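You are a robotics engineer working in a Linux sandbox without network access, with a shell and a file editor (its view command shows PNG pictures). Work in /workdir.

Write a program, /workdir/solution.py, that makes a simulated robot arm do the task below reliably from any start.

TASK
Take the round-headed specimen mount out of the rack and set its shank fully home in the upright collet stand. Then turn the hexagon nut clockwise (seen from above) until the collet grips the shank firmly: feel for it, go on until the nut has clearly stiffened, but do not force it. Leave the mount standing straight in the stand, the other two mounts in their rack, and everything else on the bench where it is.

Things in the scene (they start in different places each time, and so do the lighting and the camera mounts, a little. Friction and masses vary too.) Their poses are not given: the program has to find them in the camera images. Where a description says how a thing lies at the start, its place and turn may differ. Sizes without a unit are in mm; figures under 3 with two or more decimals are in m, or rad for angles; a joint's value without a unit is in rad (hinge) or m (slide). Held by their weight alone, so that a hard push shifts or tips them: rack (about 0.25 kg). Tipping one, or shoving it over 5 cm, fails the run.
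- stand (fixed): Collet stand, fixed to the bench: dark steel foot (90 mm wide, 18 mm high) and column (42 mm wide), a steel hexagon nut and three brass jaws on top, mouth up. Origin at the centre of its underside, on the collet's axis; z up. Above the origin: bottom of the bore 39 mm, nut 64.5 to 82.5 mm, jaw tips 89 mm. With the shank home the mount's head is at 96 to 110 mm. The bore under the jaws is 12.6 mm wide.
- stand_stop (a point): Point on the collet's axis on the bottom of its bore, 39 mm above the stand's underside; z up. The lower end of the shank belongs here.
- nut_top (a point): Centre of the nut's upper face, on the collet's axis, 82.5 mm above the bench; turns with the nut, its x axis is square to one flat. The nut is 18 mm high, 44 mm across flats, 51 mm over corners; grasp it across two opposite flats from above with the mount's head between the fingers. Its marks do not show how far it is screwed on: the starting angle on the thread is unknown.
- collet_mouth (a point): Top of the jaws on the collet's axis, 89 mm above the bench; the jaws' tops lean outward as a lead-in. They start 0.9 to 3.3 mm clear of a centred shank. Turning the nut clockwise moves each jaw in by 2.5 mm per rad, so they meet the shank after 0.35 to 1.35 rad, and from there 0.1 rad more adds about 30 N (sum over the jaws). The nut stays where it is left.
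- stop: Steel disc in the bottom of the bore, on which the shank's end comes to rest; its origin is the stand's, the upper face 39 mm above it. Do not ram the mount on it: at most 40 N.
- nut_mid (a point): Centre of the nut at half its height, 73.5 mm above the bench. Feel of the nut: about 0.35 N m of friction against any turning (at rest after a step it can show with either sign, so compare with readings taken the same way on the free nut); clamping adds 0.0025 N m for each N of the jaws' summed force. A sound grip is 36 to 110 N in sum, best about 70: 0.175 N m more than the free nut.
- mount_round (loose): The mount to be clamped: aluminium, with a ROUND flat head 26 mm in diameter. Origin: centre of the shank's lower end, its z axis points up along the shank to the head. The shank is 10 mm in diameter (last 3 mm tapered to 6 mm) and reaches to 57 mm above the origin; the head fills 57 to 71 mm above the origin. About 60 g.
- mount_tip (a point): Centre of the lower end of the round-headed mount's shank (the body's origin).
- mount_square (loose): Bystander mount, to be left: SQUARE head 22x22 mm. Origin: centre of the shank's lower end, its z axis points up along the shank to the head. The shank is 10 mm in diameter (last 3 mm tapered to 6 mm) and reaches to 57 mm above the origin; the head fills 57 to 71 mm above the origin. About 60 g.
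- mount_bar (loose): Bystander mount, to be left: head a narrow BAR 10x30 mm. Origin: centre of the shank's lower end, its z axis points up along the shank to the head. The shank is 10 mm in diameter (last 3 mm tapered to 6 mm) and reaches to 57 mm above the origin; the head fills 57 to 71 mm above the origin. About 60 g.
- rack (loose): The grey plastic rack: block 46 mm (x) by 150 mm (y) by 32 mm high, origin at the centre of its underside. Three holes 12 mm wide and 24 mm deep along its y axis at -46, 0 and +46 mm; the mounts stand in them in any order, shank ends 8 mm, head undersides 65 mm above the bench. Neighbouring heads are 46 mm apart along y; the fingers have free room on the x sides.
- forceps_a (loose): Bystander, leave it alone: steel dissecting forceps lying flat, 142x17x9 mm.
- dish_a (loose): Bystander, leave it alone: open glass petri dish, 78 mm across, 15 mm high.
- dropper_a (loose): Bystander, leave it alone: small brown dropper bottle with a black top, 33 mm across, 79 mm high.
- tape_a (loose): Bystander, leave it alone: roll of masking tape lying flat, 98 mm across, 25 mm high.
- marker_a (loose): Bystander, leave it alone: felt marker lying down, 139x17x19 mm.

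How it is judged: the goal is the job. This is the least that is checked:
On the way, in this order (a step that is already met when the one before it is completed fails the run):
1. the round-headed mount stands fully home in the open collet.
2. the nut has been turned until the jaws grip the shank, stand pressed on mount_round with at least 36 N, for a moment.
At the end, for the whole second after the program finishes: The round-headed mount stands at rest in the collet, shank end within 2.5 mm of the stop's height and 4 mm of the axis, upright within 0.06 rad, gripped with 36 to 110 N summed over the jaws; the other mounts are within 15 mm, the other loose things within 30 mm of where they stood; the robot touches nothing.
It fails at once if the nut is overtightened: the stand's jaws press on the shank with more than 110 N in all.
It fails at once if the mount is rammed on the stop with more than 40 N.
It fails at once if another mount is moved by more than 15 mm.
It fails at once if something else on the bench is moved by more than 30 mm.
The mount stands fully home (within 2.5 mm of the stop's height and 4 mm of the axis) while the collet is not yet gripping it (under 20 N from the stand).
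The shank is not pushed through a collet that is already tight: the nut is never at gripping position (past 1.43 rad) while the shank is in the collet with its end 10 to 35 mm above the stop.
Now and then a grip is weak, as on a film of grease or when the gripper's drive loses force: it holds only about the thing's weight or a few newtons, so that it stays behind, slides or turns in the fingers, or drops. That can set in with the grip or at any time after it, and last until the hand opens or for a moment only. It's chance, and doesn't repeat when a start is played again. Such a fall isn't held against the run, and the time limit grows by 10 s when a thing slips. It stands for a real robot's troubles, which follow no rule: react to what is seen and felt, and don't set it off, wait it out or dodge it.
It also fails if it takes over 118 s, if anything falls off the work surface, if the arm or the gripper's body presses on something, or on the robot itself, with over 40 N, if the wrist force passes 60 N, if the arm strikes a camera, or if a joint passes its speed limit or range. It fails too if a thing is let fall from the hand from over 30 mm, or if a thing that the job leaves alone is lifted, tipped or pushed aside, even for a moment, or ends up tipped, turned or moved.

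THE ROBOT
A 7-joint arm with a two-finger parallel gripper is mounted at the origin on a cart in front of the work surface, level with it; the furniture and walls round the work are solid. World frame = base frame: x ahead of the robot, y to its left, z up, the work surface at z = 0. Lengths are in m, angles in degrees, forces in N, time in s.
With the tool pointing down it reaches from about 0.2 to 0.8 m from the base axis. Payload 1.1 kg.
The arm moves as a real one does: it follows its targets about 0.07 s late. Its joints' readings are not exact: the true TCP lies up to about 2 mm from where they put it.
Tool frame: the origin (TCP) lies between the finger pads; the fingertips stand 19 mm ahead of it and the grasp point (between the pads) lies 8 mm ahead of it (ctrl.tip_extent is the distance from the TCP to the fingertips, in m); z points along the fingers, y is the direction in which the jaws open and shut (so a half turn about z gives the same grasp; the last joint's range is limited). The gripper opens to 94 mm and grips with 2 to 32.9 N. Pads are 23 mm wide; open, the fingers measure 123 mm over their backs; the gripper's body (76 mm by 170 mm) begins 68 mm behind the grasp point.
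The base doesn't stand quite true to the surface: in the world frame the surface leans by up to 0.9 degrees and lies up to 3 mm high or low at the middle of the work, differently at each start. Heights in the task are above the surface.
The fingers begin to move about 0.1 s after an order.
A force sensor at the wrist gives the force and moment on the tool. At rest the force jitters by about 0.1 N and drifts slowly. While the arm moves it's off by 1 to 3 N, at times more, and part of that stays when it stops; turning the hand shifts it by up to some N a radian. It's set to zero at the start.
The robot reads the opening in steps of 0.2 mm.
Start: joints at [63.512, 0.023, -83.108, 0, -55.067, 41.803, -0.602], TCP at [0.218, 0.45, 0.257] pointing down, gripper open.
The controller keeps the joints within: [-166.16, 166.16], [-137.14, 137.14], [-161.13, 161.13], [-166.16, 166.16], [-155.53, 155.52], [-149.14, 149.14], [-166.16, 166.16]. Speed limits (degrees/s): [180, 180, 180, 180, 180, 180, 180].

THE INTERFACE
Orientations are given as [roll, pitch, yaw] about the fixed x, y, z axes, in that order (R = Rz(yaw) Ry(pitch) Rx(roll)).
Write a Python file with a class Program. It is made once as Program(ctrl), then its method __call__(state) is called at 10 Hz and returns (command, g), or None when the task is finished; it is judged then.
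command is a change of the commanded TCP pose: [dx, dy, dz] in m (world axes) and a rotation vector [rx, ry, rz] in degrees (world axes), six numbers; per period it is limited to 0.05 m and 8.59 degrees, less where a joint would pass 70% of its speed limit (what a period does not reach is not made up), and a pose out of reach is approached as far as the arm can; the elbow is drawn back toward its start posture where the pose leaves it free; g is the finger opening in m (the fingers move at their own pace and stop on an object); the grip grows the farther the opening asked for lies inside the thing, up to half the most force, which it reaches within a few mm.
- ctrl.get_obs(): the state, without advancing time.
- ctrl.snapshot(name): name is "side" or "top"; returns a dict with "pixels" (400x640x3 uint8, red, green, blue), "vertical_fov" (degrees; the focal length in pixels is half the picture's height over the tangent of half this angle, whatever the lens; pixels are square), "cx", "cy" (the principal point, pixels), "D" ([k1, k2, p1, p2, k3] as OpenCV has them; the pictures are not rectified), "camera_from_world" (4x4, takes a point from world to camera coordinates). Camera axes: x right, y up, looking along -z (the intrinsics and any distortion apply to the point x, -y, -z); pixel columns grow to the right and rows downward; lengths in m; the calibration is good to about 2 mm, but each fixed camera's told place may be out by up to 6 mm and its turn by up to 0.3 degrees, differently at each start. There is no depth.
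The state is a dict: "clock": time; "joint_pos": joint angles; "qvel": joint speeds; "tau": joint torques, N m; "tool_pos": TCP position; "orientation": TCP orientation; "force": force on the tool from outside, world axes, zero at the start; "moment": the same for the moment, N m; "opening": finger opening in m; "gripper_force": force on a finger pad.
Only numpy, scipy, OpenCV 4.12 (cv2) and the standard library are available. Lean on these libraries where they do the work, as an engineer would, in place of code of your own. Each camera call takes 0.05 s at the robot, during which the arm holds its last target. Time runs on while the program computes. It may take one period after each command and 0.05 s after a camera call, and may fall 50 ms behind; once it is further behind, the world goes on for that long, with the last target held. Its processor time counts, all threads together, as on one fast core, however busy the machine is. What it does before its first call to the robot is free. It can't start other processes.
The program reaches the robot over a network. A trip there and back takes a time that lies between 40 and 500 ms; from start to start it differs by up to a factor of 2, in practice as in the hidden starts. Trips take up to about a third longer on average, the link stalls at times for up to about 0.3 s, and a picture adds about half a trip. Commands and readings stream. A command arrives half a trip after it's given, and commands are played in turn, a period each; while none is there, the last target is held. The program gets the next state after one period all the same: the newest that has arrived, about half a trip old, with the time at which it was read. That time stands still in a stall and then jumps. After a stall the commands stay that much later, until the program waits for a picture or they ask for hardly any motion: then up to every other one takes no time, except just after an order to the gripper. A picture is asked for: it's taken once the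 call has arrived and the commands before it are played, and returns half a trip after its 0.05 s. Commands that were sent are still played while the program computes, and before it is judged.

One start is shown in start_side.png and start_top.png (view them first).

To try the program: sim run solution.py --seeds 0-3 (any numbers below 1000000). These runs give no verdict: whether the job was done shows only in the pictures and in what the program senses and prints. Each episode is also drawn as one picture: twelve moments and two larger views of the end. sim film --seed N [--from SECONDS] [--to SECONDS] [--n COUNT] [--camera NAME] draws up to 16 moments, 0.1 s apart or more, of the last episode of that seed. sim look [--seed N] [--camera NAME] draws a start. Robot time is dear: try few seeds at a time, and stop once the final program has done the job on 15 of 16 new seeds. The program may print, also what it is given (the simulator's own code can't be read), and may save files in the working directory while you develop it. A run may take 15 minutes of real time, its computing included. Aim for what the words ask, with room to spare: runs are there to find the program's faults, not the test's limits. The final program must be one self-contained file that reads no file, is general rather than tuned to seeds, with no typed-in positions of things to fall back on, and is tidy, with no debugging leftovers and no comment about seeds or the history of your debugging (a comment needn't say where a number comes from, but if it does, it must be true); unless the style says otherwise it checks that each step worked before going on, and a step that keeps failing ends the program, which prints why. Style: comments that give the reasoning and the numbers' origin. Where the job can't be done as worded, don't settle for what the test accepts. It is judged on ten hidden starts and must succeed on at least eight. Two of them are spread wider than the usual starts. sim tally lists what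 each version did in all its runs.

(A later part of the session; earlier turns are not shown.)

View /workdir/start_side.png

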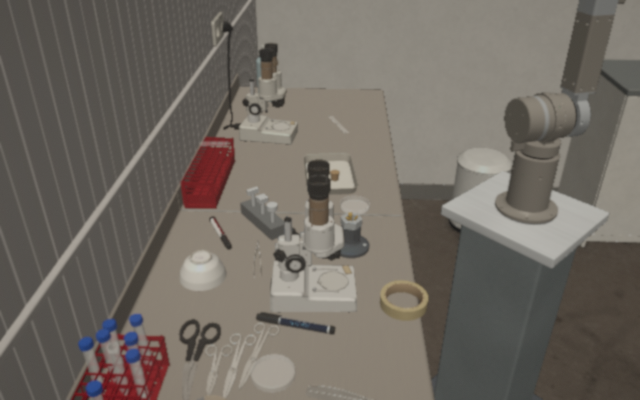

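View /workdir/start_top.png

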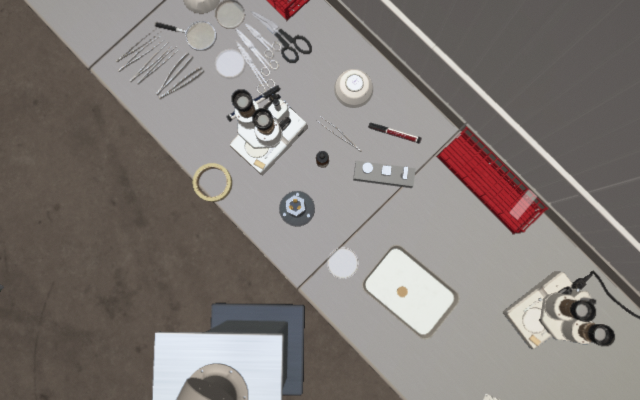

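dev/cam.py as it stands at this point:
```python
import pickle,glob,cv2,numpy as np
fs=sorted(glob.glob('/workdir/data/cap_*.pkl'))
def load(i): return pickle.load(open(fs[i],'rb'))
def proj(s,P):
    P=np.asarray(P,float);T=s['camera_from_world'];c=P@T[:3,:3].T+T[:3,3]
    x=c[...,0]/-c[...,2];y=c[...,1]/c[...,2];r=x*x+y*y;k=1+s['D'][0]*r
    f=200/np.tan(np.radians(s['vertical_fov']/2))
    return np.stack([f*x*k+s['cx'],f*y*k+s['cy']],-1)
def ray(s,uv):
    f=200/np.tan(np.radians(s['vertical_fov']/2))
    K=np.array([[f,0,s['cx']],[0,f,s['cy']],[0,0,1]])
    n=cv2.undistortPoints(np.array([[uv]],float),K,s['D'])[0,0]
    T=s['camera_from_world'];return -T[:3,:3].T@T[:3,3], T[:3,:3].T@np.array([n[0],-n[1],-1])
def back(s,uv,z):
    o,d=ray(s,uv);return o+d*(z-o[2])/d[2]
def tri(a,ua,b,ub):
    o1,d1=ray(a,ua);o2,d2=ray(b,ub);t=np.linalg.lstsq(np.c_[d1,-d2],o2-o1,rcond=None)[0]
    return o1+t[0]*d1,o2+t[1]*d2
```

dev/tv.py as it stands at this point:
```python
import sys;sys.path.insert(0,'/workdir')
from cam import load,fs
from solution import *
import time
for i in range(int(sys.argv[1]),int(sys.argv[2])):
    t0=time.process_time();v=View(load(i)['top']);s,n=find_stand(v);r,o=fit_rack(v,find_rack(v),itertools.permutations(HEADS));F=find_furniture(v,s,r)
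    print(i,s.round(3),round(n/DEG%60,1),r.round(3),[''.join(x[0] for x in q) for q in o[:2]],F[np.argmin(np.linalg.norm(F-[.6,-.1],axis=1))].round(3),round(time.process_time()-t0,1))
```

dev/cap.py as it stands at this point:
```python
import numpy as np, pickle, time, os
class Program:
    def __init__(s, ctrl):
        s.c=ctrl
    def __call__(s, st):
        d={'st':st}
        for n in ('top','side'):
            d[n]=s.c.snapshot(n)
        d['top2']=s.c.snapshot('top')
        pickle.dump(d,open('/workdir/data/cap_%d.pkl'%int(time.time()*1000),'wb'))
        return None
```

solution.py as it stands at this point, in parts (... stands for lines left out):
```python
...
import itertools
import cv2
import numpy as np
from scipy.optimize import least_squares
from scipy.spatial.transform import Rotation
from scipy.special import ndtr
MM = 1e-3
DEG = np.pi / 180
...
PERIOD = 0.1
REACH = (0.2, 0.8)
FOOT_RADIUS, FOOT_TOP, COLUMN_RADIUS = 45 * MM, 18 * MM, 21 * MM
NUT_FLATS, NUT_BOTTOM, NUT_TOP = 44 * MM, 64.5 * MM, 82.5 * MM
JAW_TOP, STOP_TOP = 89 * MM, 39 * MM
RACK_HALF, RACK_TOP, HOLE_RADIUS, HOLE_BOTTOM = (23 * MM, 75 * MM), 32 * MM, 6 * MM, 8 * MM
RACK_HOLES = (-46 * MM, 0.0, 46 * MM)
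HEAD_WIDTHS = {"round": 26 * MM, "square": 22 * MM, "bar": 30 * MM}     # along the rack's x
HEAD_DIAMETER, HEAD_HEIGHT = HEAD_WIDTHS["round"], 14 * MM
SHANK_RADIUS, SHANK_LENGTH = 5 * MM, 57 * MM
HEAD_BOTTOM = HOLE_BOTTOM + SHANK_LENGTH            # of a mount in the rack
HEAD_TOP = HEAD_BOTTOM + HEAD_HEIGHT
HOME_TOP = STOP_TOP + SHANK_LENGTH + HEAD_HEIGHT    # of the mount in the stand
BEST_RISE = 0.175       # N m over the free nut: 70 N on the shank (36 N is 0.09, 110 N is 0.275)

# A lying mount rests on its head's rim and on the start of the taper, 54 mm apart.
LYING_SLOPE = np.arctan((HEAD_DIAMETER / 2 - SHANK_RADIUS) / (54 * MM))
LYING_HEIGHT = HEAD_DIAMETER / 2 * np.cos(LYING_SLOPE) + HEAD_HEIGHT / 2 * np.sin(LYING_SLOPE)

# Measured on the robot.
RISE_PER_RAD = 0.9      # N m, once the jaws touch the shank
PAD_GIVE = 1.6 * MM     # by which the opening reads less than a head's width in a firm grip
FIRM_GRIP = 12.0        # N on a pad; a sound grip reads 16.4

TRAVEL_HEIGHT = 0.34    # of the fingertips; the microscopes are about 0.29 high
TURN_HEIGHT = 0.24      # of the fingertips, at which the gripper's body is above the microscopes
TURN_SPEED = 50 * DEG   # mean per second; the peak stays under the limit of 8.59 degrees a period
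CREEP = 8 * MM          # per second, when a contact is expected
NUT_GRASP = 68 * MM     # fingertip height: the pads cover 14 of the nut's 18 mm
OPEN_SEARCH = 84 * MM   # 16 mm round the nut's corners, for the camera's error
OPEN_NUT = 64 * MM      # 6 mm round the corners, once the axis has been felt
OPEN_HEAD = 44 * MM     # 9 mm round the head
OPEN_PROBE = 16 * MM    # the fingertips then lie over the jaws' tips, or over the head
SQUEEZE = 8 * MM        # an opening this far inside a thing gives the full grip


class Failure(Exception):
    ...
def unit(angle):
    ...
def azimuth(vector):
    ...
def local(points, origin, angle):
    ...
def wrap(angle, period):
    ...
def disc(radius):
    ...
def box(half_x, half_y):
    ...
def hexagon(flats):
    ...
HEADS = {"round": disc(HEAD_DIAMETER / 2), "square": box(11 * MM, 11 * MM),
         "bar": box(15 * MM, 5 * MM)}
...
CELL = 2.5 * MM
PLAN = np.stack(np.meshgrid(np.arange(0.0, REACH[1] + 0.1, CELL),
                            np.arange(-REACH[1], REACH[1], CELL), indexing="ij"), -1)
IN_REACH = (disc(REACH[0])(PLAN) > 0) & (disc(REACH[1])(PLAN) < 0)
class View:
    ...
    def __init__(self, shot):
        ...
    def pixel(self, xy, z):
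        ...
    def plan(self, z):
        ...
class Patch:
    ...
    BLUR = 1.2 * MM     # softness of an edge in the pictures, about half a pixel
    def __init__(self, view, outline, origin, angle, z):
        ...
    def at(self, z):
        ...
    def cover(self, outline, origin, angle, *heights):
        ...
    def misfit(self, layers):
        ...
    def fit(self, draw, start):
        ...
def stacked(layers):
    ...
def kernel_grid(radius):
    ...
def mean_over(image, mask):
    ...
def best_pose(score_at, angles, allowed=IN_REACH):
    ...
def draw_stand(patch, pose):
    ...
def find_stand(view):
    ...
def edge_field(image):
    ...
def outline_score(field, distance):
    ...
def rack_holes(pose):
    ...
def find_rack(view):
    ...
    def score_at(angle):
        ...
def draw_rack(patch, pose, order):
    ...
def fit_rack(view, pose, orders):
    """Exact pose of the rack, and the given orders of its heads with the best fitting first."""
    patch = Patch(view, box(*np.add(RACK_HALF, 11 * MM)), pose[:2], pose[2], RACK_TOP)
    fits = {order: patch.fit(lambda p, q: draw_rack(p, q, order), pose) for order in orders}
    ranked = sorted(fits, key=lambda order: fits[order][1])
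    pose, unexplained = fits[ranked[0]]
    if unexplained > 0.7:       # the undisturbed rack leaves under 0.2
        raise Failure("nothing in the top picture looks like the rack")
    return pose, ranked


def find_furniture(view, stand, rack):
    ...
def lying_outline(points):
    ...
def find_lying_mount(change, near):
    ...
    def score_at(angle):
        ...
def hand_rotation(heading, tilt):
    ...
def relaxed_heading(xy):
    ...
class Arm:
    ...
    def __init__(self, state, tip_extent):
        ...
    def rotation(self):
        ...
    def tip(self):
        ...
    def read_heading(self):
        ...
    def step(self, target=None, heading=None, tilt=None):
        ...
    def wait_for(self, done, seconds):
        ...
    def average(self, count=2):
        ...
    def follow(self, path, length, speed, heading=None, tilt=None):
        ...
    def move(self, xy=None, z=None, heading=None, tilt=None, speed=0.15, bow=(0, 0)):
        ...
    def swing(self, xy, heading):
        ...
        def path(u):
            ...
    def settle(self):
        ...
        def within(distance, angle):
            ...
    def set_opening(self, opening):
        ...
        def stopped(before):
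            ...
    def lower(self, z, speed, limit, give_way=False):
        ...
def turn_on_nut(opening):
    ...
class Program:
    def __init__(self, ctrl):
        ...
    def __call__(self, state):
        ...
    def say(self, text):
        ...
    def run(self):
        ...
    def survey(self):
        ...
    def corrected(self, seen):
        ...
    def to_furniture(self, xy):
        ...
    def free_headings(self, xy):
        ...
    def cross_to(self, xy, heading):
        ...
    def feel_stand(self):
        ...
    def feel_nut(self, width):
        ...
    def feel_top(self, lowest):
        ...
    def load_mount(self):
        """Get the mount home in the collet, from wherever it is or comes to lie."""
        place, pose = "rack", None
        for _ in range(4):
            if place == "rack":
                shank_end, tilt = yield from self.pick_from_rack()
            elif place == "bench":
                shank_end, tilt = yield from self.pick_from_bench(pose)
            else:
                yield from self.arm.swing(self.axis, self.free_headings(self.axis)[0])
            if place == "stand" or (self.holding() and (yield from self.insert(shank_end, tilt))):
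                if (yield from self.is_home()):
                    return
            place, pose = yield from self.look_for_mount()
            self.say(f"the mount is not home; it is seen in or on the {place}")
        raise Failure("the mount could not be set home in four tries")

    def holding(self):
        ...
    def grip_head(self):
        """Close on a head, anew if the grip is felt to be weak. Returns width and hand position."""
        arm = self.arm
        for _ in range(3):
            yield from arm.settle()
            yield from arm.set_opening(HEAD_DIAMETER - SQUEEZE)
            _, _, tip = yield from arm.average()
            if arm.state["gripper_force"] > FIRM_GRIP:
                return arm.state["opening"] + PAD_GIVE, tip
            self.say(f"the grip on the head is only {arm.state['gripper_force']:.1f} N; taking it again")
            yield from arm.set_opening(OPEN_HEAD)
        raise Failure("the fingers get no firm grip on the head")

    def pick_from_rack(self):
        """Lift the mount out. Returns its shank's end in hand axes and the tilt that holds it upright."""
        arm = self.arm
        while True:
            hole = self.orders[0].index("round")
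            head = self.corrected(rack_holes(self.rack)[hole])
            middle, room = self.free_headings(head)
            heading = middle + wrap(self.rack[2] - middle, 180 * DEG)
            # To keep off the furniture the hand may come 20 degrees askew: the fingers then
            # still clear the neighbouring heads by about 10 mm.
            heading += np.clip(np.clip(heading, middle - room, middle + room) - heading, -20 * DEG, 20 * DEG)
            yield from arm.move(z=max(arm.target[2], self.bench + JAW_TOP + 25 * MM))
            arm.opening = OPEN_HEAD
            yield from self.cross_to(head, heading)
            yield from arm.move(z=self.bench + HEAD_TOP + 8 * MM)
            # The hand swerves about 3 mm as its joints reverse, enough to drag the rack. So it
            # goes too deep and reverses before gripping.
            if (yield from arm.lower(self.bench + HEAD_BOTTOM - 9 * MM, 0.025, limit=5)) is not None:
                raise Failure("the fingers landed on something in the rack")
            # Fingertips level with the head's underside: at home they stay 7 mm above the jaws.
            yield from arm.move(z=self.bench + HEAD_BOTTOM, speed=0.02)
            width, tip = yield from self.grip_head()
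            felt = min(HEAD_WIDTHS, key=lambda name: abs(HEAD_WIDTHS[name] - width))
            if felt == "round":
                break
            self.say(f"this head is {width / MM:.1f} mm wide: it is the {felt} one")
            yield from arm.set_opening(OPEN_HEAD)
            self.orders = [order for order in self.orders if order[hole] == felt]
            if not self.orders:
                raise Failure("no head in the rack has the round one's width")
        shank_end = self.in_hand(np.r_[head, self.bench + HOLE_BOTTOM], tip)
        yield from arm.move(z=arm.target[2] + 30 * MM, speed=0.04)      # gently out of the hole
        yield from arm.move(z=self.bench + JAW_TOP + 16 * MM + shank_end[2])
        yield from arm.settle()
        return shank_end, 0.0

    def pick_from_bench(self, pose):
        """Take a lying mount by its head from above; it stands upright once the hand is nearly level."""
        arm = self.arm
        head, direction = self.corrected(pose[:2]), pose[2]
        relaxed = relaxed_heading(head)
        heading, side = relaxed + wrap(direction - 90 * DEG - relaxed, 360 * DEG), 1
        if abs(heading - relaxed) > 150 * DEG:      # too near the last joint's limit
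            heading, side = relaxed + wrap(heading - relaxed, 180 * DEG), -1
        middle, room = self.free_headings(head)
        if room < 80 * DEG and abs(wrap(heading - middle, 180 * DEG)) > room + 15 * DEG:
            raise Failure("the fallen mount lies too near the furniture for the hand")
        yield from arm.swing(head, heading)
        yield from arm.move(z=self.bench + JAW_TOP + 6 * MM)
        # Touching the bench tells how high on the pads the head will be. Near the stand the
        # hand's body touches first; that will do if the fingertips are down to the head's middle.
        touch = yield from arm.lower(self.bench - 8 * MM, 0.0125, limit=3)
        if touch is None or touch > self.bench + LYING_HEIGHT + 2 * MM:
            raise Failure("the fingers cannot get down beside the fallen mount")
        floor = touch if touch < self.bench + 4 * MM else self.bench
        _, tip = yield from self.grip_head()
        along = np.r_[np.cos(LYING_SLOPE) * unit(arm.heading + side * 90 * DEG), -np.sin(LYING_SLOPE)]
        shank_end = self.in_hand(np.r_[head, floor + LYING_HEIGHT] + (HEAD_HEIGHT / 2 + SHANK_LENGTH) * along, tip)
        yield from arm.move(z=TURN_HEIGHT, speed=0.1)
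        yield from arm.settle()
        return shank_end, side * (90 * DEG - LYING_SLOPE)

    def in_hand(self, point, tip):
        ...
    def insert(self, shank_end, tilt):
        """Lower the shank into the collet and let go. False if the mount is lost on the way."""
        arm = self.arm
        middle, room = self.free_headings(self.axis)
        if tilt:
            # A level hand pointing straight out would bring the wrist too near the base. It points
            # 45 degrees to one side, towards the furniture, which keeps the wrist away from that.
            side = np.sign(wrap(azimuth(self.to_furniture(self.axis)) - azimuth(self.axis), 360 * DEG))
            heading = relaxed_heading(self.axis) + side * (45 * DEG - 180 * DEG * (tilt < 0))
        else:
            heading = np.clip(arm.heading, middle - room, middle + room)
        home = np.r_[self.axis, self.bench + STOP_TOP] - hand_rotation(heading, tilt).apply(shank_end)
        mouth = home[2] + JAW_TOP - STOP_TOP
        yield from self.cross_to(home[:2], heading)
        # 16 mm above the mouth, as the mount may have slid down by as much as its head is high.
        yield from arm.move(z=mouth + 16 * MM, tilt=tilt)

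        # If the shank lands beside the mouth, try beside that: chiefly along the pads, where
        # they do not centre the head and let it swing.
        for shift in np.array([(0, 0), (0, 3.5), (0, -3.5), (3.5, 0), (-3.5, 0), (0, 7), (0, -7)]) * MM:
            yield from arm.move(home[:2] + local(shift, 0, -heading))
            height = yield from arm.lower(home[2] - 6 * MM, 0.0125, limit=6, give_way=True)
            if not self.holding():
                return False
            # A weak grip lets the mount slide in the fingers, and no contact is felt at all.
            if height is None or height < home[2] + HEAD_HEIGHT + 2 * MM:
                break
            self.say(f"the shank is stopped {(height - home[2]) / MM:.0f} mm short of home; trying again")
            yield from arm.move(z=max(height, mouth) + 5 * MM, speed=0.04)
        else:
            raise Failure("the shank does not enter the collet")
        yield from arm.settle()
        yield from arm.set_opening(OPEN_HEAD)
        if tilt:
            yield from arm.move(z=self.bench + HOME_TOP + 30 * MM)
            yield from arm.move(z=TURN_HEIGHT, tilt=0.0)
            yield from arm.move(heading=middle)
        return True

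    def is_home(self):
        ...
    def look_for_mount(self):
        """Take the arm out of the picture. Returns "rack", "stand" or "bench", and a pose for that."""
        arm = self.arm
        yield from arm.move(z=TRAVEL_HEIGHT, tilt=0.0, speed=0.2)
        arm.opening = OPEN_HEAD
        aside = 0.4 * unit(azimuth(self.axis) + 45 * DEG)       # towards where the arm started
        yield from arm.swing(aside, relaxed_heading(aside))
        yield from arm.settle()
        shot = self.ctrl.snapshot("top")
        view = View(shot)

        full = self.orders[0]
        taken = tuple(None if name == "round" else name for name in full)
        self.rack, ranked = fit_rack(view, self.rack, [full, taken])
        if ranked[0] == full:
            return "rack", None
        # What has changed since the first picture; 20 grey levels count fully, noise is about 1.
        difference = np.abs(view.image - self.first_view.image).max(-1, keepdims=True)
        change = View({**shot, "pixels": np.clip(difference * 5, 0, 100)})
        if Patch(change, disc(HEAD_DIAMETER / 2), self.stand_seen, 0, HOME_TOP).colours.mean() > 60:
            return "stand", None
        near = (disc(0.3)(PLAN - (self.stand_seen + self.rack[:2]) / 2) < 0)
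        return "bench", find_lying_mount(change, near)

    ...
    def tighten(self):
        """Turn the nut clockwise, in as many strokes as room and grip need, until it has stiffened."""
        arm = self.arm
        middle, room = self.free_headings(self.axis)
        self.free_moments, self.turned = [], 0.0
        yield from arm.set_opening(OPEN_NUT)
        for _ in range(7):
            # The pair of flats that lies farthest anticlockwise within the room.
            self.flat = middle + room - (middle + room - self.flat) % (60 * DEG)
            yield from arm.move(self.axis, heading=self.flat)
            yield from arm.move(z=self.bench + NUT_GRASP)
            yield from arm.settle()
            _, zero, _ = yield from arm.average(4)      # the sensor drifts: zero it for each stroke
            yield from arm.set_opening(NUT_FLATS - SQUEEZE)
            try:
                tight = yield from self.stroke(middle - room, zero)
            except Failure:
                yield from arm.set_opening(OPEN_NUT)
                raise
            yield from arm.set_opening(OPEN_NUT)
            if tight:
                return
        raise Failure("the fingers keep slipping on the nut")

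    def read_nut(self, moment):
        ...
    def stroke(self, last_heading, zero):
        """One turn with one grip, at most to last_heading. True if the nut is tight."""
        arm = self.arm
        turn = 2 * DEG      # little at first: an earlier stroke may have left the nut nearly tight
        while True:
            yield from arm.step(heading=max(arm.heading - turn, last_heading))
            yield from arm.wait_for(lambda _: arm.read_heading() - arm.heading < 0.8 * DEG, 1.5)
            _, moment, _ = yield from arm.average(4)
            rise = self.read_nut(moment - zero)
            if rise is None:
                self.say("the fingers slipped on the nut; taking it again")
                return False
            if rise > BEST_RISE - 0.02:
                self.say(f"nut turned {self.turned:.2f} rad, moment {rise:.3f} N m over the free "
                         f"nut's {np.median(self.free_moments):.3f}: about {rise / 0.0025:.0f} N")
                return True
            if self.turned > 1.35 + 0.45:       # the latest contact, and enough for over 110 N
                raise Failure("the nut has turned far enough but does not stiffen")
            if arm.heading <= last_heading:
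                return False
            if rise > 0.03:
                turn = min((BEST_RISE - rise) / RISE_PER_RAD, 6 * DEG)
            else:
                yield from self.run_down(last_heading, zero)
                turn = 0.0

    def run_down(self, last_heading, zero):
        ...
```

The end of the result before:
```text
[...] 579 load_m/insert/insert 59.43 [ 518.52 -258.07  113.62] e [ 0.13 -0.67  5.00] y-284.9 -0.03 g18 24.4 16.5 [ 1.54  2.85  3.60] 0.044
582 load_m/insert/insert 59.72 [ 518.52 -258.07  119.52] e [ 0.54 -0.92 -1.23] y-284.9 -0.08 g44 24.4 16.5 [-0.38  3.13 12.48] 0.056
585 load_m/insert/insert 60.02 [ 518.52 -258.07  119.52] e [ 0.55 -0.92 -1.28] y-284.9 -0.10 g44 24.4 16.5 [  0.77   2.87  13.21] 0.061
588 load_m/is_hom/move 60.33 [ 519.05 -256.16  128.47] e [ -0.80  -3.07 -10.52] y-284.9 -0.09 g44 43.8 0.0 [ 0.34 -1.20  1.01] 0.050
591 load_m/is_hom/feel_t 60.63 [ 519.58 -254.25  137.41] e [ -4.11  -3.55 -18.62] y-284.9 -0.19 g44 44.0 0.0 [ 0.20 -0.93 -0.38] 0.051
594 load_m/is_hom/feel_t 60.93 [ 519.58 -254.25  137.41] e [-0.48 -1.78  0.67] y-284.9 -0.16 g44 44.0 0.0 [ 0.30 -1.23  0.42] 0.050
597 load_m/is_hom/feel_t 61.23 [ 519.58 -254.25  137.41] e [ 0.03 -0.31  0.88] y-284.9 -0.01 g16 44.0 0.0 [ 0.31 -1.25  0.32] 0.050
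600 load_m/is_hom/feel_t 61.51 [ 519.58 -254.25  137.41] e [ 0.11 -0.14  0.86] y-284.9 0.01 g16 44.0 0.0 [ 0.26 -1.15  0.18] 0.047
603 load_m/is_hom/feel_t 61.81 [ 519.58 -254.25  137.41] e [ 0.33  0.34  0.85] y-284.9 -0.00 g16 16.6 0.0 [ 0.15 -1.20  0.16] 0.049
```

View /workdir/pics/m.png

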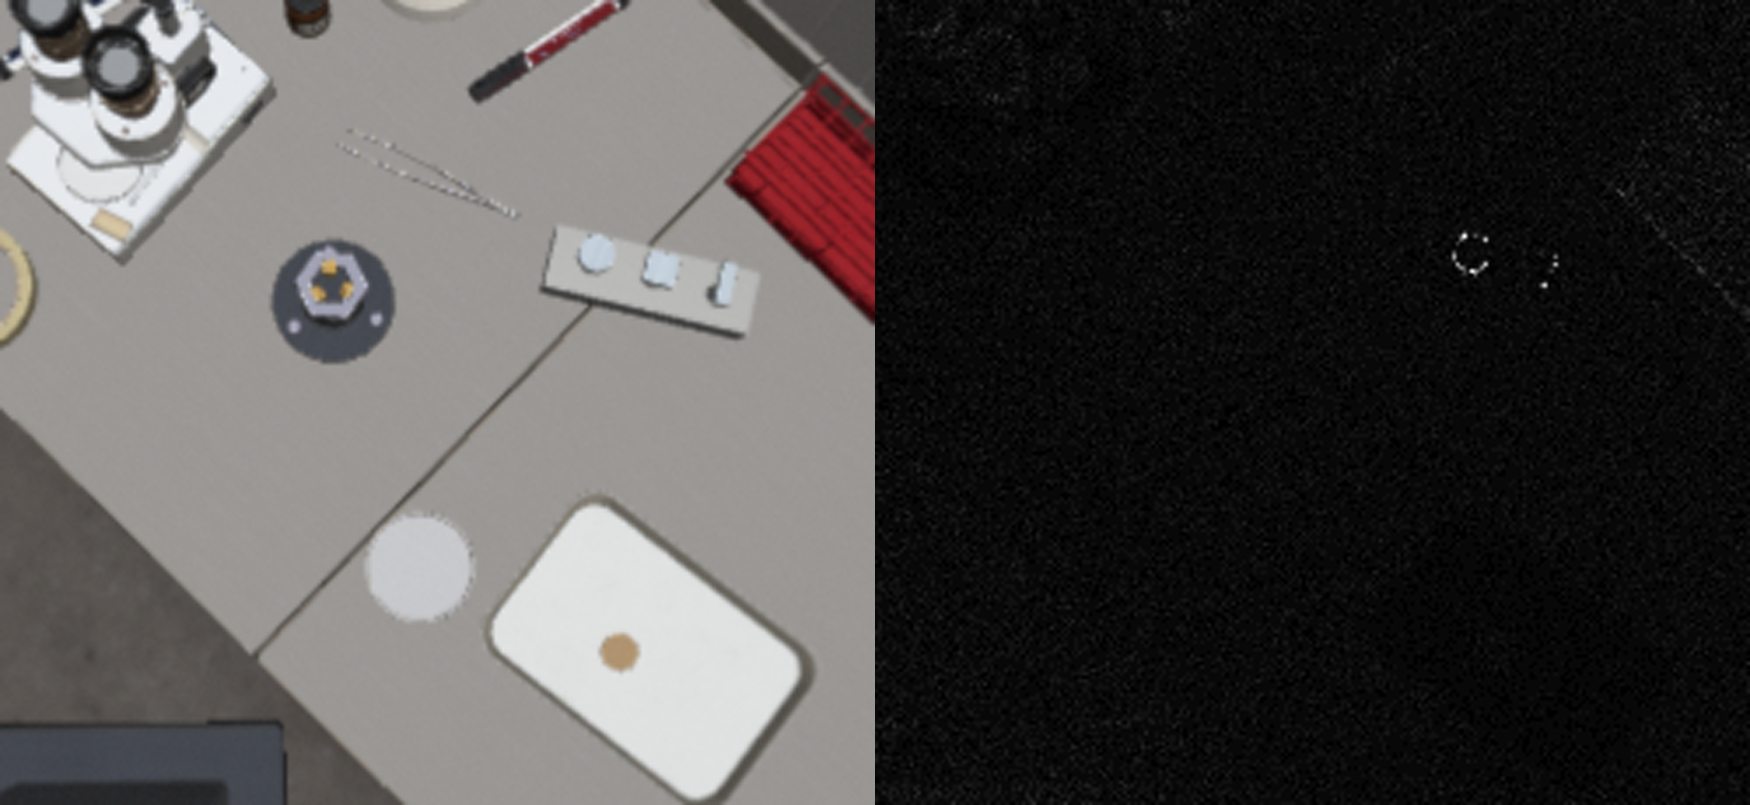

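```bash
cd /workdir; python3 - <<'E'
import pickle,glob,numpy as np
A=[];b=[]
for f in glob.glob('data/run_*.pkl'):
    for t,p,y,g,s in pickle.load(open(f,'rb'))[::10]:
        q=np.radians(s['joint_pos'])
        if abs(q[3])>.005: continue
        a1=q[1];a2=a1-q[2];a3=a2-q[4];a4=a3+q[5]
        r=s['tool_pos'][:2]@[np.cos(q[0]),np.sin(q[0])]
        A+= [[0,np.sin(a1),np.sin(a2),np.sin(a3),np.sin(a4)],[1,np.cos(a1),np.cos(a2),np.cos(a3),np.cos(a4)]];b+=[r,s['tool_pos'][2]]
x,res,*_=np.linalg.lstsq(np.array(A),np.array(b),rcond=None);print(x,np.sqrt(res/len(b)))
E
python3 - <<'E'
s=open('/workdir/solution.py').read()
s=s.replace('''HEAD_WIDTHS = {"round": 26 * MM, "square": 22 * MM, "bar": 30 * MM}     # along the rack's x
HEAD_DIAMETER, HEAD_HEIGHT = HEAD_WIDTHS["round"], 14 * MM
''','''HEAD_DIAMETER, HEAD_HEIGHT = 26 * MM, 14 * MM
''')
s=s.replace('''PAD_GIVE = 1.6 * MM     # by which the opening reads less than a head's width in a firm grip
FIRM_GRIP = 12.0        # N on a pad; a sound grip reads 16.4
''','''FIRM_GRIP = 12.0        # N on a pad; a sound grip reads 16.4

# The opening on each head across the rack: its width, but the round one sinks 1.6 mm into the pads.
HEAD_OPENINGS = {"round": 24.4 * MM, "square": 22 * MM, "bar": 30 * MM}
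''')
s=s.replace('''Returns width and hand position."""''','''Returns the hand's position."""''')
s=s.replace('return arm.state["opening"] + PAD_GIVE, tip','return tip')
s=s.replace('''            width, tip = yield from self.grip_head()
            felt = min(HEAD_WIDTHS, key=lambda name: abs(HEAD_WIDTHS[name] - width))
''','''            tip = yield from self.grip_head()
            width = arm.state["opening"]
            felt = min(HEAD_OPENINGS, key=lambda name: abs(HEAD_OPENINGS[name] - width))
''')
s=s.replace("        _, tip = yield from self.grip_head()","        tip = yield from self.grip_head()")
s=s.replace('''        yield from arm.move(z=self.bench + JAW_TOP + 16 * MM + shank_end[2])
        yield from arm.settle()
''','''        yield from arm.move(z=self.bench + JAW_TOP + CLEARANCE + shank_end[2])
''')
s=s.replace('''        yield from arm.move(z=TURN_HEIGHT, speed=0.1)
        yield from arm.settle()
''','''        yield from arm.move(z=TURN_HEIGHT, speed=0.1)
''')
s=s.replace('''        # 16 mm above the mouth, as the mount may have slid down by as much as its head is high.
        yield from arm.move(z=mouth + 16 * MM, tilt=tilt)
''','''        if not self.holding():
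            return False
        yield from arm.move(z=mouth + CLEARANCE, tilt=tilt)
''')
s=s.replace('''NUT_GRASP =''','''CLEARANCE = 16 * MM     # under the carried shank: it may slide down by the head's height
NUT_GRASP =''',1)
s=s.replace("height < home[2] + HEAD_HEIGHT + 2 * MM","height < home[2] + CLEARANCE")
s=s.replace('''if place == "stand" or (self.holding() and (yield from self.insert(shank_end, tilt))):''','''if place == "stand" or (yield from self.insert(shank_end, tilt)):''')
open('/workdir/solution.py','w').write(s)
E
sed -i "s/for n in ('top','side'):/for n in ('top',):/; /top2/d" dev/cap.py; sim run dev/cap.py --seeds 100-139 | grep -c ": ran"; cat > dev/tv.py <<'E'
import sys;sys.path.insert(0,'/workdir')
from cam import load,fs
from solution import *
import solution
of=Patch.fit;U=[]
def fit(s,d,st):
    r=of(s,d,st);U.append(r[1]);return r
Patch.fit=fit
ims=[]
for i in range(int(sys.argv[1]),int(sys.argv[2])):
    U.clear();v=View(load(i)['top']);s,n=find_stand(v);r,o=fit_rack(v,find_rack(v),itertools.permutations(HEADS));F=find_furniture(v,s,r)
    m=F[np.argmin(np.linalg.norm(F-[.6,-.1],axis=1))];h=rack_holes(r)[o[0].index('round')]
    print(i,s.round(3),r.round(3),''.join(x[0] for x in o[0]),round(U[0],2),np.sort(U[1:])[:2].round(3),m.round(3),np.linalg.norm(m-s).round(3),np.linalg.norm(m-h).round(3))
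    im=cv2.resize(v.image[...,::-1].astype('u1'),None,fx=3,fy=3,interpolation=cv2.INTER_CUBIC)
    P=lambda xy,z:tuple(((v.pixel(xy,z)+.5)*3).astype(int))
    cv2.circle(im,P(h,HEAD_TOP),3,(0,0,255),-1);cv2.line(im,P(s,NUT_TOP),P(s+.03*unit(n),NUT_TOP),(0,255,0),1)
    u,w=P((s+r[:2])/2+[0,-.015],.03);ims.append(im[w-110:w+110,u-235:u+235])
cv2.imwrite('/workdir/pics/m%s.png'%sys.argv[1],np.vstack([np.hstack(ims[i*4:i*4+4]) for i in range(5)]))
E
(OMP_NUM_THREADS=1 python3 dev/tv.py 20 40 > /tmp/a &  OMP_NUM_THREADS=1 python3 dev/tv.py 40 60 > /tmp/b; wait; cat /tmp/a /tmp/b)
```

View /workdir/pics/m20.png

View /workdir/pics/m40.png

```text
[0.25280532 0.32499999 0.42101046 0.12278919 0.27913599] [2.97250355e-06]
40
20 [ 0.401 -0.176] [ 0.453 -0.372  0.222] rbs 0.14 [0.196 0.242] [ 0.627 -0.122] 0.233 0.338
21 [ 0.5   -0.209] [ 0.511 -0.364 -0.078] rbs 0.14 [0.113 0.16 ] [ 0.628 -0.113] 0.16 0.32
22 [ 0.392 -0.279] [ 0.483 -0.482  0.032] rbs 0.13 [0.115 0.159] [ 0.636 -0.109] 0.297 0.445
23 [ 0.379 -0.216] [ 0.468 -0.402  0.087] rsb 0.13 [0.111 0.157] [ 0.629 -0.103] 0.274 0.379
24 [ 0.474 -0.151] [ 0.512 -0.409  0.015] bsr 0.11 [0.108 0.133] [ 0.636 -0.106] 0.168 0.286
25 [ 0.474 -0.261] [ 0.496 -0.459 -0.051] bsr 0.15 [0.115 0.166] [ 0.622 -0.114] 0.209 0.323
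26 [ 0.443 -0.219] [ 0.483 -0.386 -0.176] brs 0.14 [0.102 0.15 ] [ 0.628 -0.119] 0.21 0.303
27 [ 0.407 -0.203] [ 0.45  -0.416  0.265] sbr 0.15 [0.141 0.19 ] [ 0.625 -0.119] 0.234 0.315
28 [ 0.499 -0.219] [ 0.507 -0.392  0.107] rbs 0.17 [0.088 0.144] [ 0.618 -0.114] 0.159 0.341
29 [ 0.443 -0.228] [ 0.457 -0.457  0.211] srb 0.12 [0.106 0.189] [ 0.629 -0.117] 0.217 0.382
30 [ 0.375 -0.26 ] [ 0.432 -0.504  0.001] rsb 0.15 [0.09  0.107] [ 0.63  -0.121] 0.291 0.473
31 [ 0.367 -0.297] [ 0.462 -0.478  0.25 ] brs 0.13 [0.09  0.142] [ 0.628 -0.121] 0.315 0.394
32 [ 0.482 -0.179] [ 0.548 -0.406 -0.133] rsb 0.13 [0.091 0.141] [ 0.633 -0.105] 0.168 0.358
33 [ 0.425 -0.332] [ 0.512 -0.463 -0.187] brs 0.14 [0.078 0.109] [ 0.636 -0.109] 0.307 0.374
34 [ 0.453 -0.259] [ 0.496 -0.408  0.008] bsr 0.13 [0.097 0.12 ] [ 0.622 -0.12 ] 0.219 0.274
35 [ 0.452 -0.179] [ 0.466 -0.402 -0.053] sbr 0.13 [0.114 0.176] [ 0.626 -0.115] 0.186 0.288
36 [ 0.371 -0.257] [ 0.452 -0.482  0.02 ] rbs 0.12 [0.105 0.14 ] [ 0.628 -0.109] 0.297 0.454
37 [ 0.446 -0.184] [ 0.471 -0.354 -0.067] rsb 0.14 [0.119 0.179] [ 0.627 -0.113] 0.194 0.327
38 [ 0.475 -0.194] [ 0.505 -0.436 -0.274] bsr 0.12 [0.079 0.116] [ 0.631 -0.107] 0.179 0.306
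39 [ 0.456 -0.137] [ 0.478 -0.399  0.231] rbs 0.12 [0.175 0.23 ] [ 0.63  -0.113] 0.176 0.359
40 [ 0.473 -0.291] [ 0.504 -0.436 -0.073] sbr 0.15 [0.067 0.09 ] [ 0.629 -0.119] 0.232 0.296
41 [ 0.42  -0.278] [ 0.469 -0.435 -0.07 ] srb 0.11 [0.067 0.134] [ 0.624 -0.118] 0.259 0.353
42 [ 0.395 -0.169] [ 0.466 -0.416  0.15 ] bsr 0.12 [0.134 0.187] [ 0.62  -0.114] 0.232 0.303
43 [ 0.478 -0.236] [ 0.503 -0.367 -0.124] rsb 0.15 [0.104 0.143] [ 0.635 -0.104] 0.205 0.337
44 [ 0.493 -0.192] [ 0.532 -0.389  0.04 ] bsr 0.15 [0.163 0.211] [ 0.639 -0.116] 0.165 0.252
45 [ 0.421 -0.206] [ 0.429 -0.382  0.201] sbr 0.11 [0.121 0.151] [ 0.626 -0.113] 0.224 0.304
46 [ 0.399 -0.159] [ 0.475 -0.417  0.239] brs 0.16 [0.217 0.285] [ 0.629 -0.112] 0.235 0.341
47 [ 0.439 -0.182] [ 0.52  -0.341  0.168] srb 0.12 [0.08  0.124] [ 0.632 -0.111] 0.206 0.256
48 [ 0.368 -0.26 ] [ 0.447 -0.41  -0.079] rsb 0.13 [0.135 0.189] [ 0.627 -0.114] 0.298 0.388
49 [ 0.422 -0.145] [ 0.444 -0.33   0.188] rsb 0.13 [0.091 0.146] [ 0.626 -0.112] 0.207 0.315
50 [ 0.384 -0.309] [ 0.456 -0.462  0.   ] rsb 0.15 [0.079 0.098] [ 0.63  -0.108] 0.318 0.436
51 [ 0.441 -0.192] [ 0.464 -0.368  0.038] rsb 0.14 [0.114 0.145] [ 0.626 -0.111] 0.202 0.343
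52 [ 0.462 -0.106] [ 0.564 -0.322  0.24 ] rbs 0.14 [0.046 0.096] [ 0.634 -0.115] 0.172 0.259
53 [ 0.419 -0.226] [ 0.441 -0.434  0.199] rsb 0.12 [0.098 0.156] [ 0.633 -0.111] 0.243 0.411
54 [ 0.49  -0.211] [ 0.497 -0.387  0.08 ] rbs 0.13 [0.125 0.191] [ 0.629 -0.124] 0.164 0.335
55 [ 0.438 -0.223] [ 0.476 -0.411  0.002] rsb 0.19 [0.093 0.146] [ 0.624 -0.113] 0.216 0.374
56 [ 0.449 -0.188] [ 0.474 -0.358 -0.089] sbr 0.14 [0.111 0.155] [ 0.623 -0.11 ] 0.191 0.249
57 [ 0.452 -0.219] [ 0.554 -0.369 -0.161] sbr 0.11 [0.088 0.153] [ 0.636 -0.109] 0.215 0.227
58 [ 0.447 -0.285] [ 0.515 -0.501 -0.183] bsr 0.12 [0.102 0.161] [ 0.626 -0.118] 0.245 0.353
59 [ 0.442 -0.228] [ 0.526 -0.451 -0.15 ] rbs 0.11 [0.079 0.119] [ 0.636 -0.119] 0.223 0.396
```

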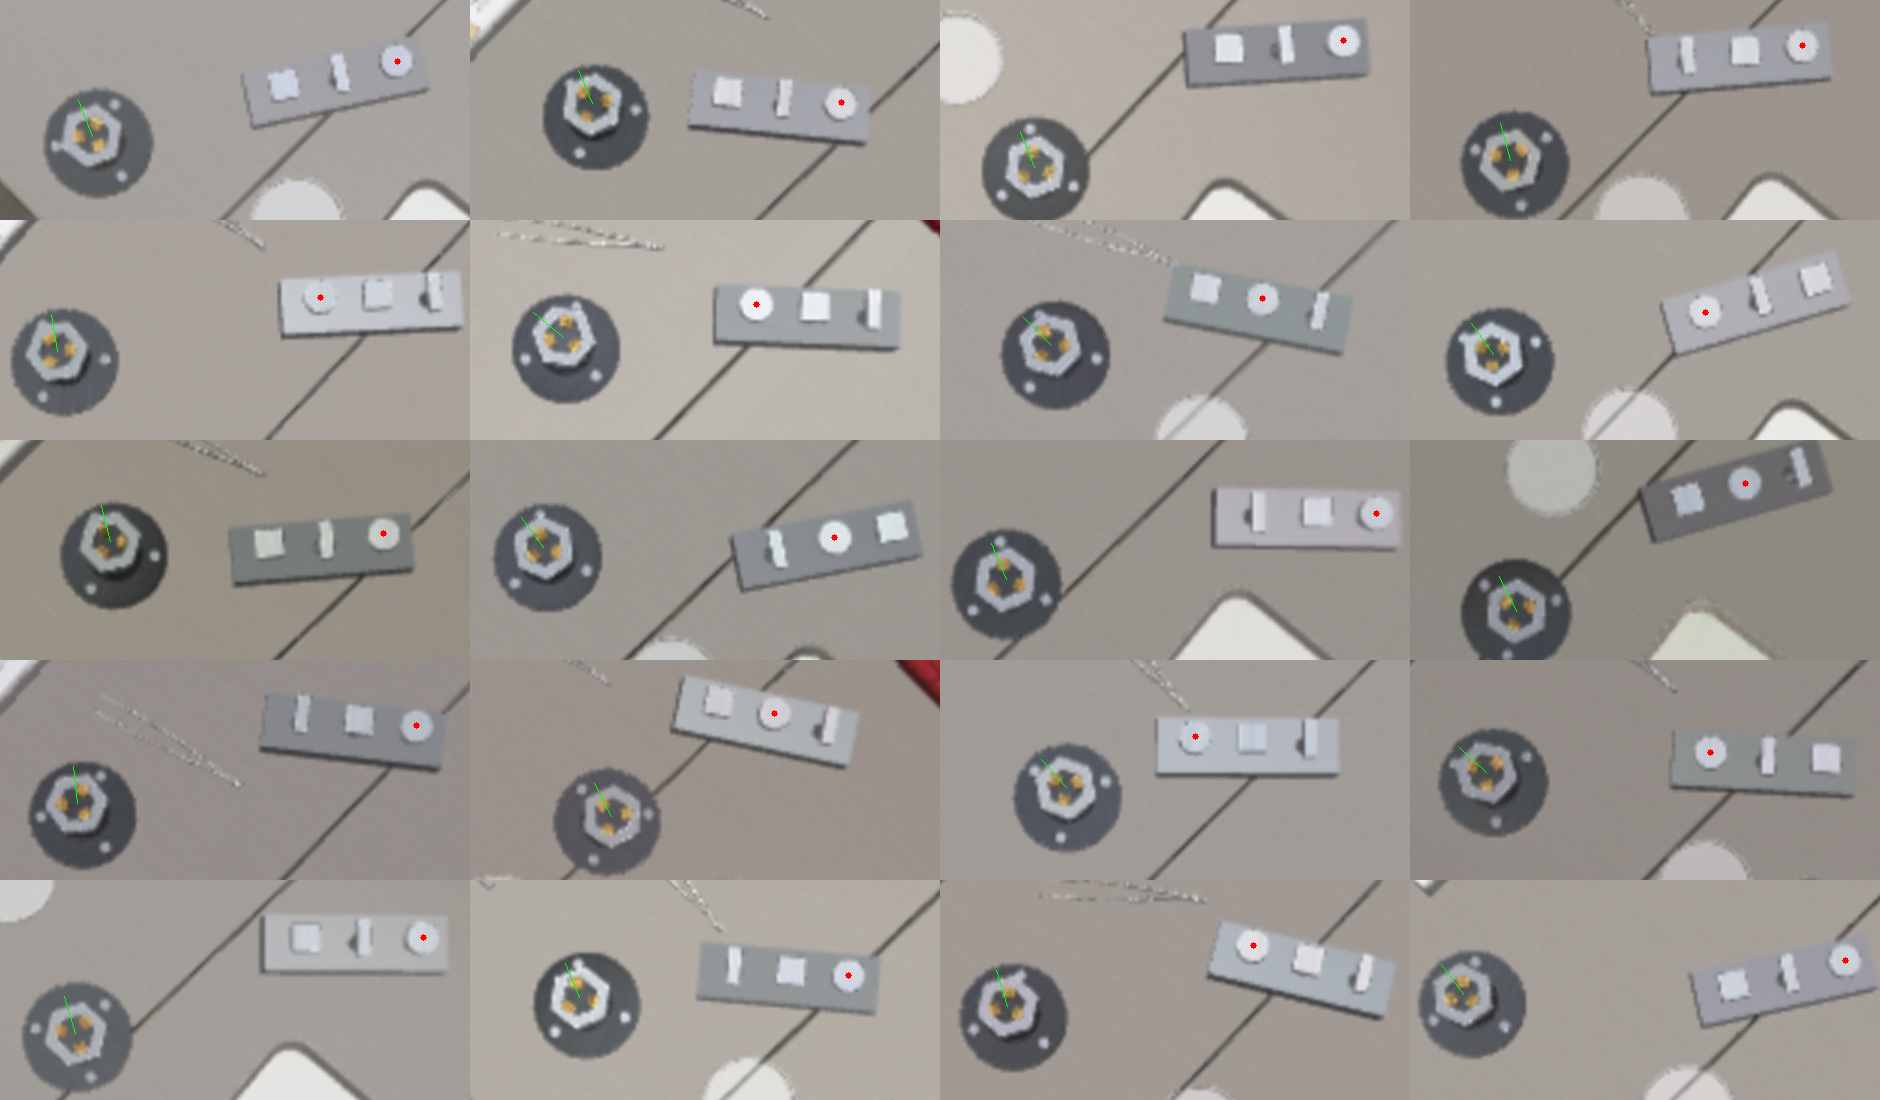

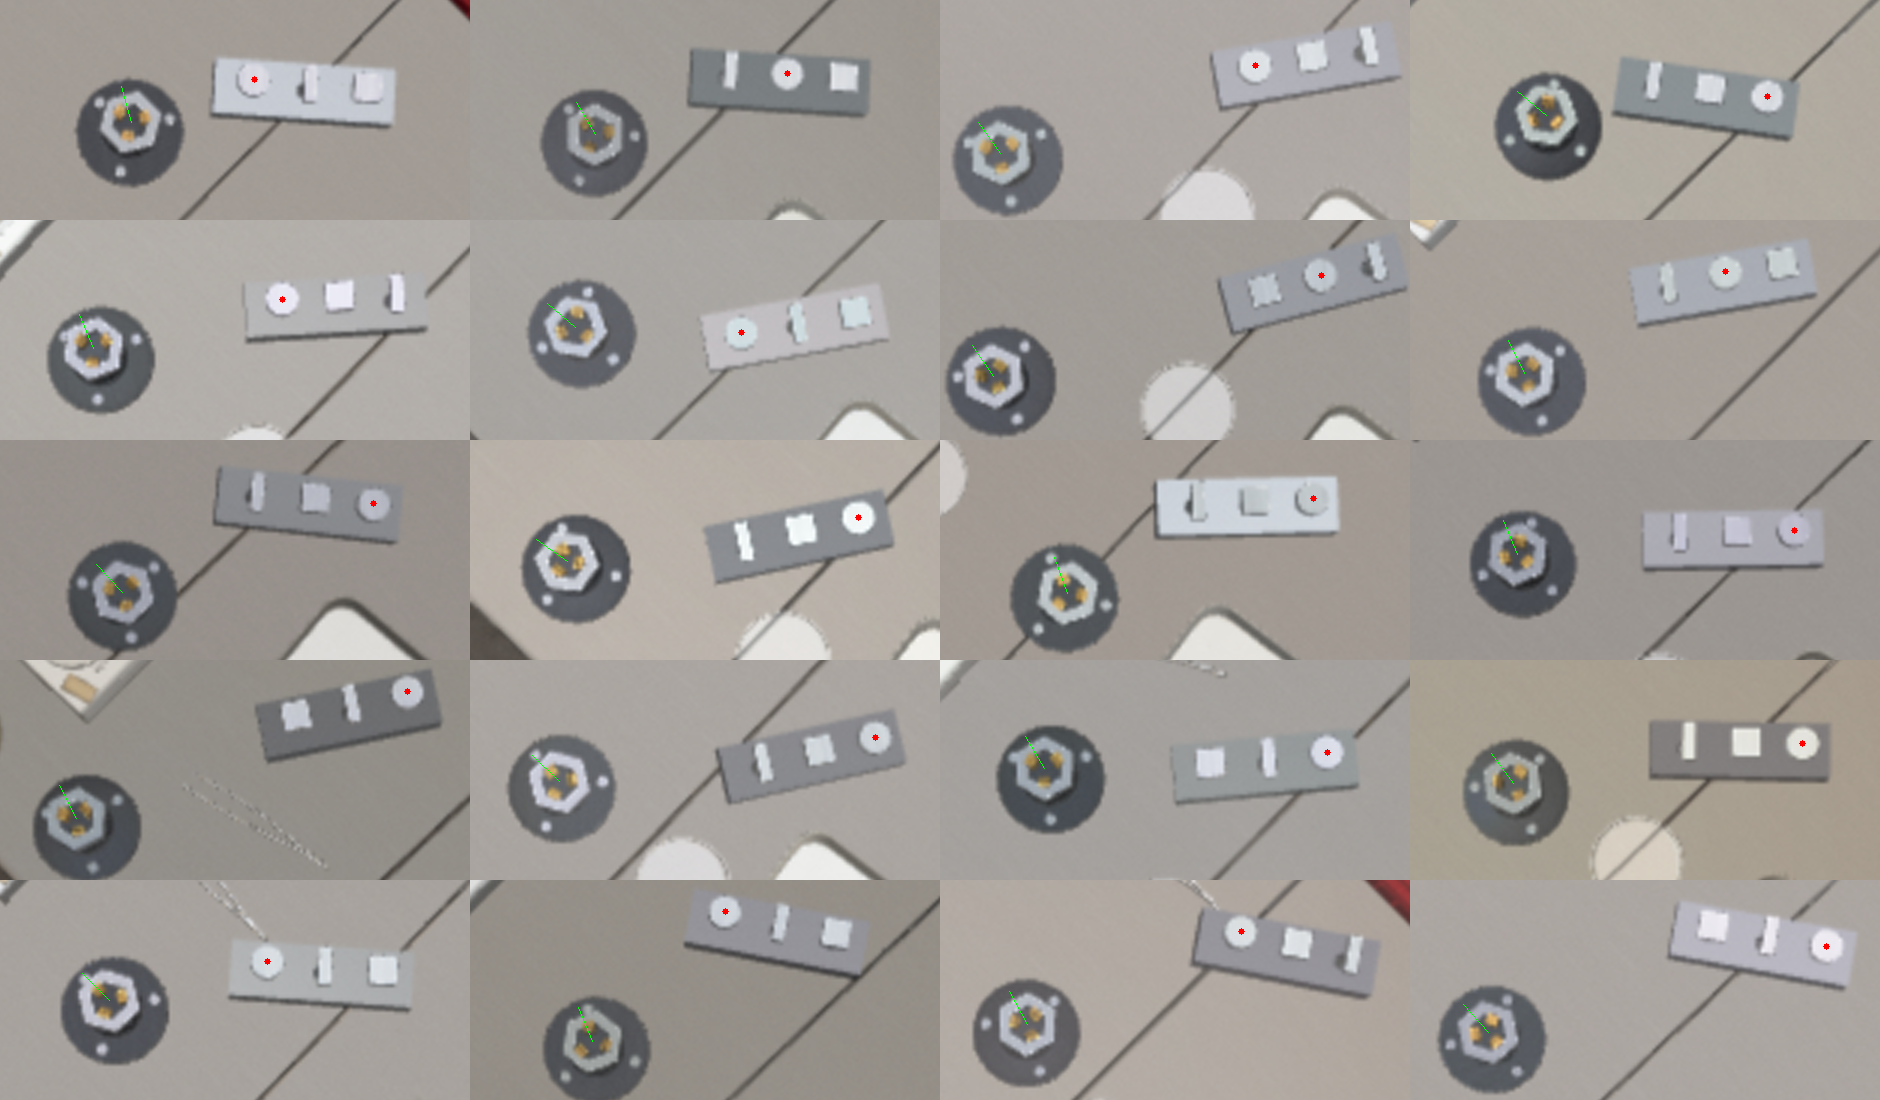

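```bash
cd /workdir; python3 - <<'E'
s=open('/workdir/solution.py').read()
def rep(a,b):
    global s
    assert s.count(a)==1,(s.count(a),a)
    s=s.replace(a,b)
rep("the undisturbed rack leaves under 0.2","the undisturbed rack leaves about 0.2 or less")
rep("OPEN_SEARCH = 84 * MM   # 16 mm round the nut's corners, for the camera's error","OPEN_SEARCH = 78 * MM   # 14 mm round the nut's corners, for the camera's error")
rep('''            else:
                yield from self.arm.swing(self.axis, self.free_headings(self.axis)[0])
''','')
rep('''        place, pose = "rack", None
        for _ in range(4):
            if place == "rack":''','''        place, pose = "rack", None
        for attempt in range(4):
            if attempt:
                place, pose = yield from self.look_for_mount()
            if place == "rack":''')
rep('''            place, pose = yield from self.look_for_mount()
            self.say(f"the mount is not home; it is seen in or on the {place}")
        raise''','''        raise''')
rep("        yield from arm.swing(head, heading)\n","        yield from self.cross_to(head, heading)\n")
rep('''        """Take the arm out of the picture. Returns "rack", "stand" or "bench", and a pose for that."""
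''','''        """Take the arm out of the picture, locate the mount, and come back over the stand."""
''')
rep('''        shot = self.ctrl.snapshot("top")
        view = View(shot)

        full''','''        place, pose = self.locate_mount(self.ctrl.snapshot("top"))
        self.say(f"the mount is not known to be home; the camera shows it at the {place}")
        yield from arm.swing(self.axis, self.free_headings(self.axis)[0])
        yield from arm.move(z=TURN_HEIGHT)      # any higher, a far rack would be out of reach
        return place, pose

    def locate_mount(self, shot):
        """Where the mount is now: "rack", "stand", or "bench" with the pose in which it lies."""
        view = View(shot)
        full''')
rep("near = (disc(0.3)(PLAN - (self.stand_seen + self.rack[:2]) / 2) < 0)","near = disc(0.3)(PLAN - (self.stand_seen + self.rack[:2]) / 2) < 0")
rep("self.free_moments, self.turned = [], 0.0","self.free_moments, self.turned, self.greatest_rise = [], 0.0, 0.0")
rep('''            if arm.heading <= last_heading:
                return False
            if rise > 0.03:
''','''            fell_back = self.greatest_rise > max(rise, 0.06)
            self.greatest_rise = max(self.greatest_rise, rise)
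            if arm.heading <= last_heading:
                return False
            if fell_back:       # a nut does not ease as it tightens: a weak grip hides its moment
                turn = 2 * DEG
            elif rise > 0.03:
''')
open('/workdir/solution.py','w').write(s)
E
python3 -m pyflakes solution.py 2>/dev/null; sed -i 's/FRAC=0.42/FRAC=0.5/' dev/drop.py; cat solution.py dev/tail.py dev/drop.py > dev/t.py; sim run dev/t.py --seeds 104-105; sim run dev/t.py --seeds 122
```

```text
seed 104: ran (101.04 s, 2.1 s of it while the program computed)
  peaks (forces smoothed over 0.04 s; joint_speed as a share of its limit): {'wrist_N': 21.92, 'joint_speed': 0.43}
  printed:
    /workdir/data/run_224525468.pkl
      0.0 s  stand at [ 0.474 -0.261], rack at [ 0.496 -0.459] with heads bar, square, round
     19.2 s  stand felt [ 8.4 -0.9] mm from where it was seen, bench at 0.6 mm
     26.2 s  the grip on the head is only 0.9 N; taking it again
          WEAK 26.0-26.1 F=6.7 open=24.9
     35.7 s  the mount is not known to be home; the camera shows it at the bench
          WEAK 54.9-55.3 F=8.7 open=34.5
     86.0 s  head's top felt -1.3 mm from its height at home
     97.9 s  nut turned 1.31 rad, moment 0.166 N m over the free nut's 0.358: about 66 N
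     98.5 s  done
seed 105: ran (92.95 s, 2.02 s of it while the program computed)
  peaks (forces smoothed over 0.04 s; joint_speed as a share of its limit): {'wrist_N': 23.89, 'joint_speed': 0.48}
  printed:
    /workdir/data/run_224525432.pkl
      0.0 s  stand at [ 0.474 -0.151], rack at [ 0.512 -0.409] with heads bar, square, round
     18.8 s  stand felt [-3.4 -6.8] mm from where it was seen, bench at 3.8 mm
     34.9 s  the mount is not known to be home; the camera shows it at the bench
          WEAK 50.5-50.9 F=10.7 open=34.5
     80.3 s  head's top felt -1.1 mm from its height at home
     90.0 s  nut turned 0.95 rad, moment 0.156 N m over the free nut's 0.355: about 62 N
     90.5 s  done
seed 104 drawn, picture: /workdir/pics/film_77_104.png
seed 105 drawn, picture: /workdir/pics/film_77_105.png
2 run
seed 122: ran (100.48 s, 1.93 s of it while the program computed)
  peaks (forces smoothed over 0.04 s; joint_speed as a share of its limit): {'wrist_N': 23.42, 'joint_speed': 0.43}
  printed:
    /workdir/data/run_225326529.pkl
      0.0 s  stand at [ 0.395 -0.169], rack at [ 0.466 -0.416] with heads bar, square, round
     18.9 s  stand felt [9.5 1. ] mm from where it was seen, bench at 0.3 mm
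     34.3 s  the mount is not known to be home; the camera shows it at the bench
          WEAK 52.8-53.3 F=3.4 open=38.4
     84.5 s  head's top felt -1.4 mm from its height at home
     97.2 s  nut turned 1.53 rad, moment 0.165 N m over the free nut's 0.348: about 66 N
     97.8 s  done
seed 122 drawn, picture: /workdir/pics/film_78_122.png
1 run
```

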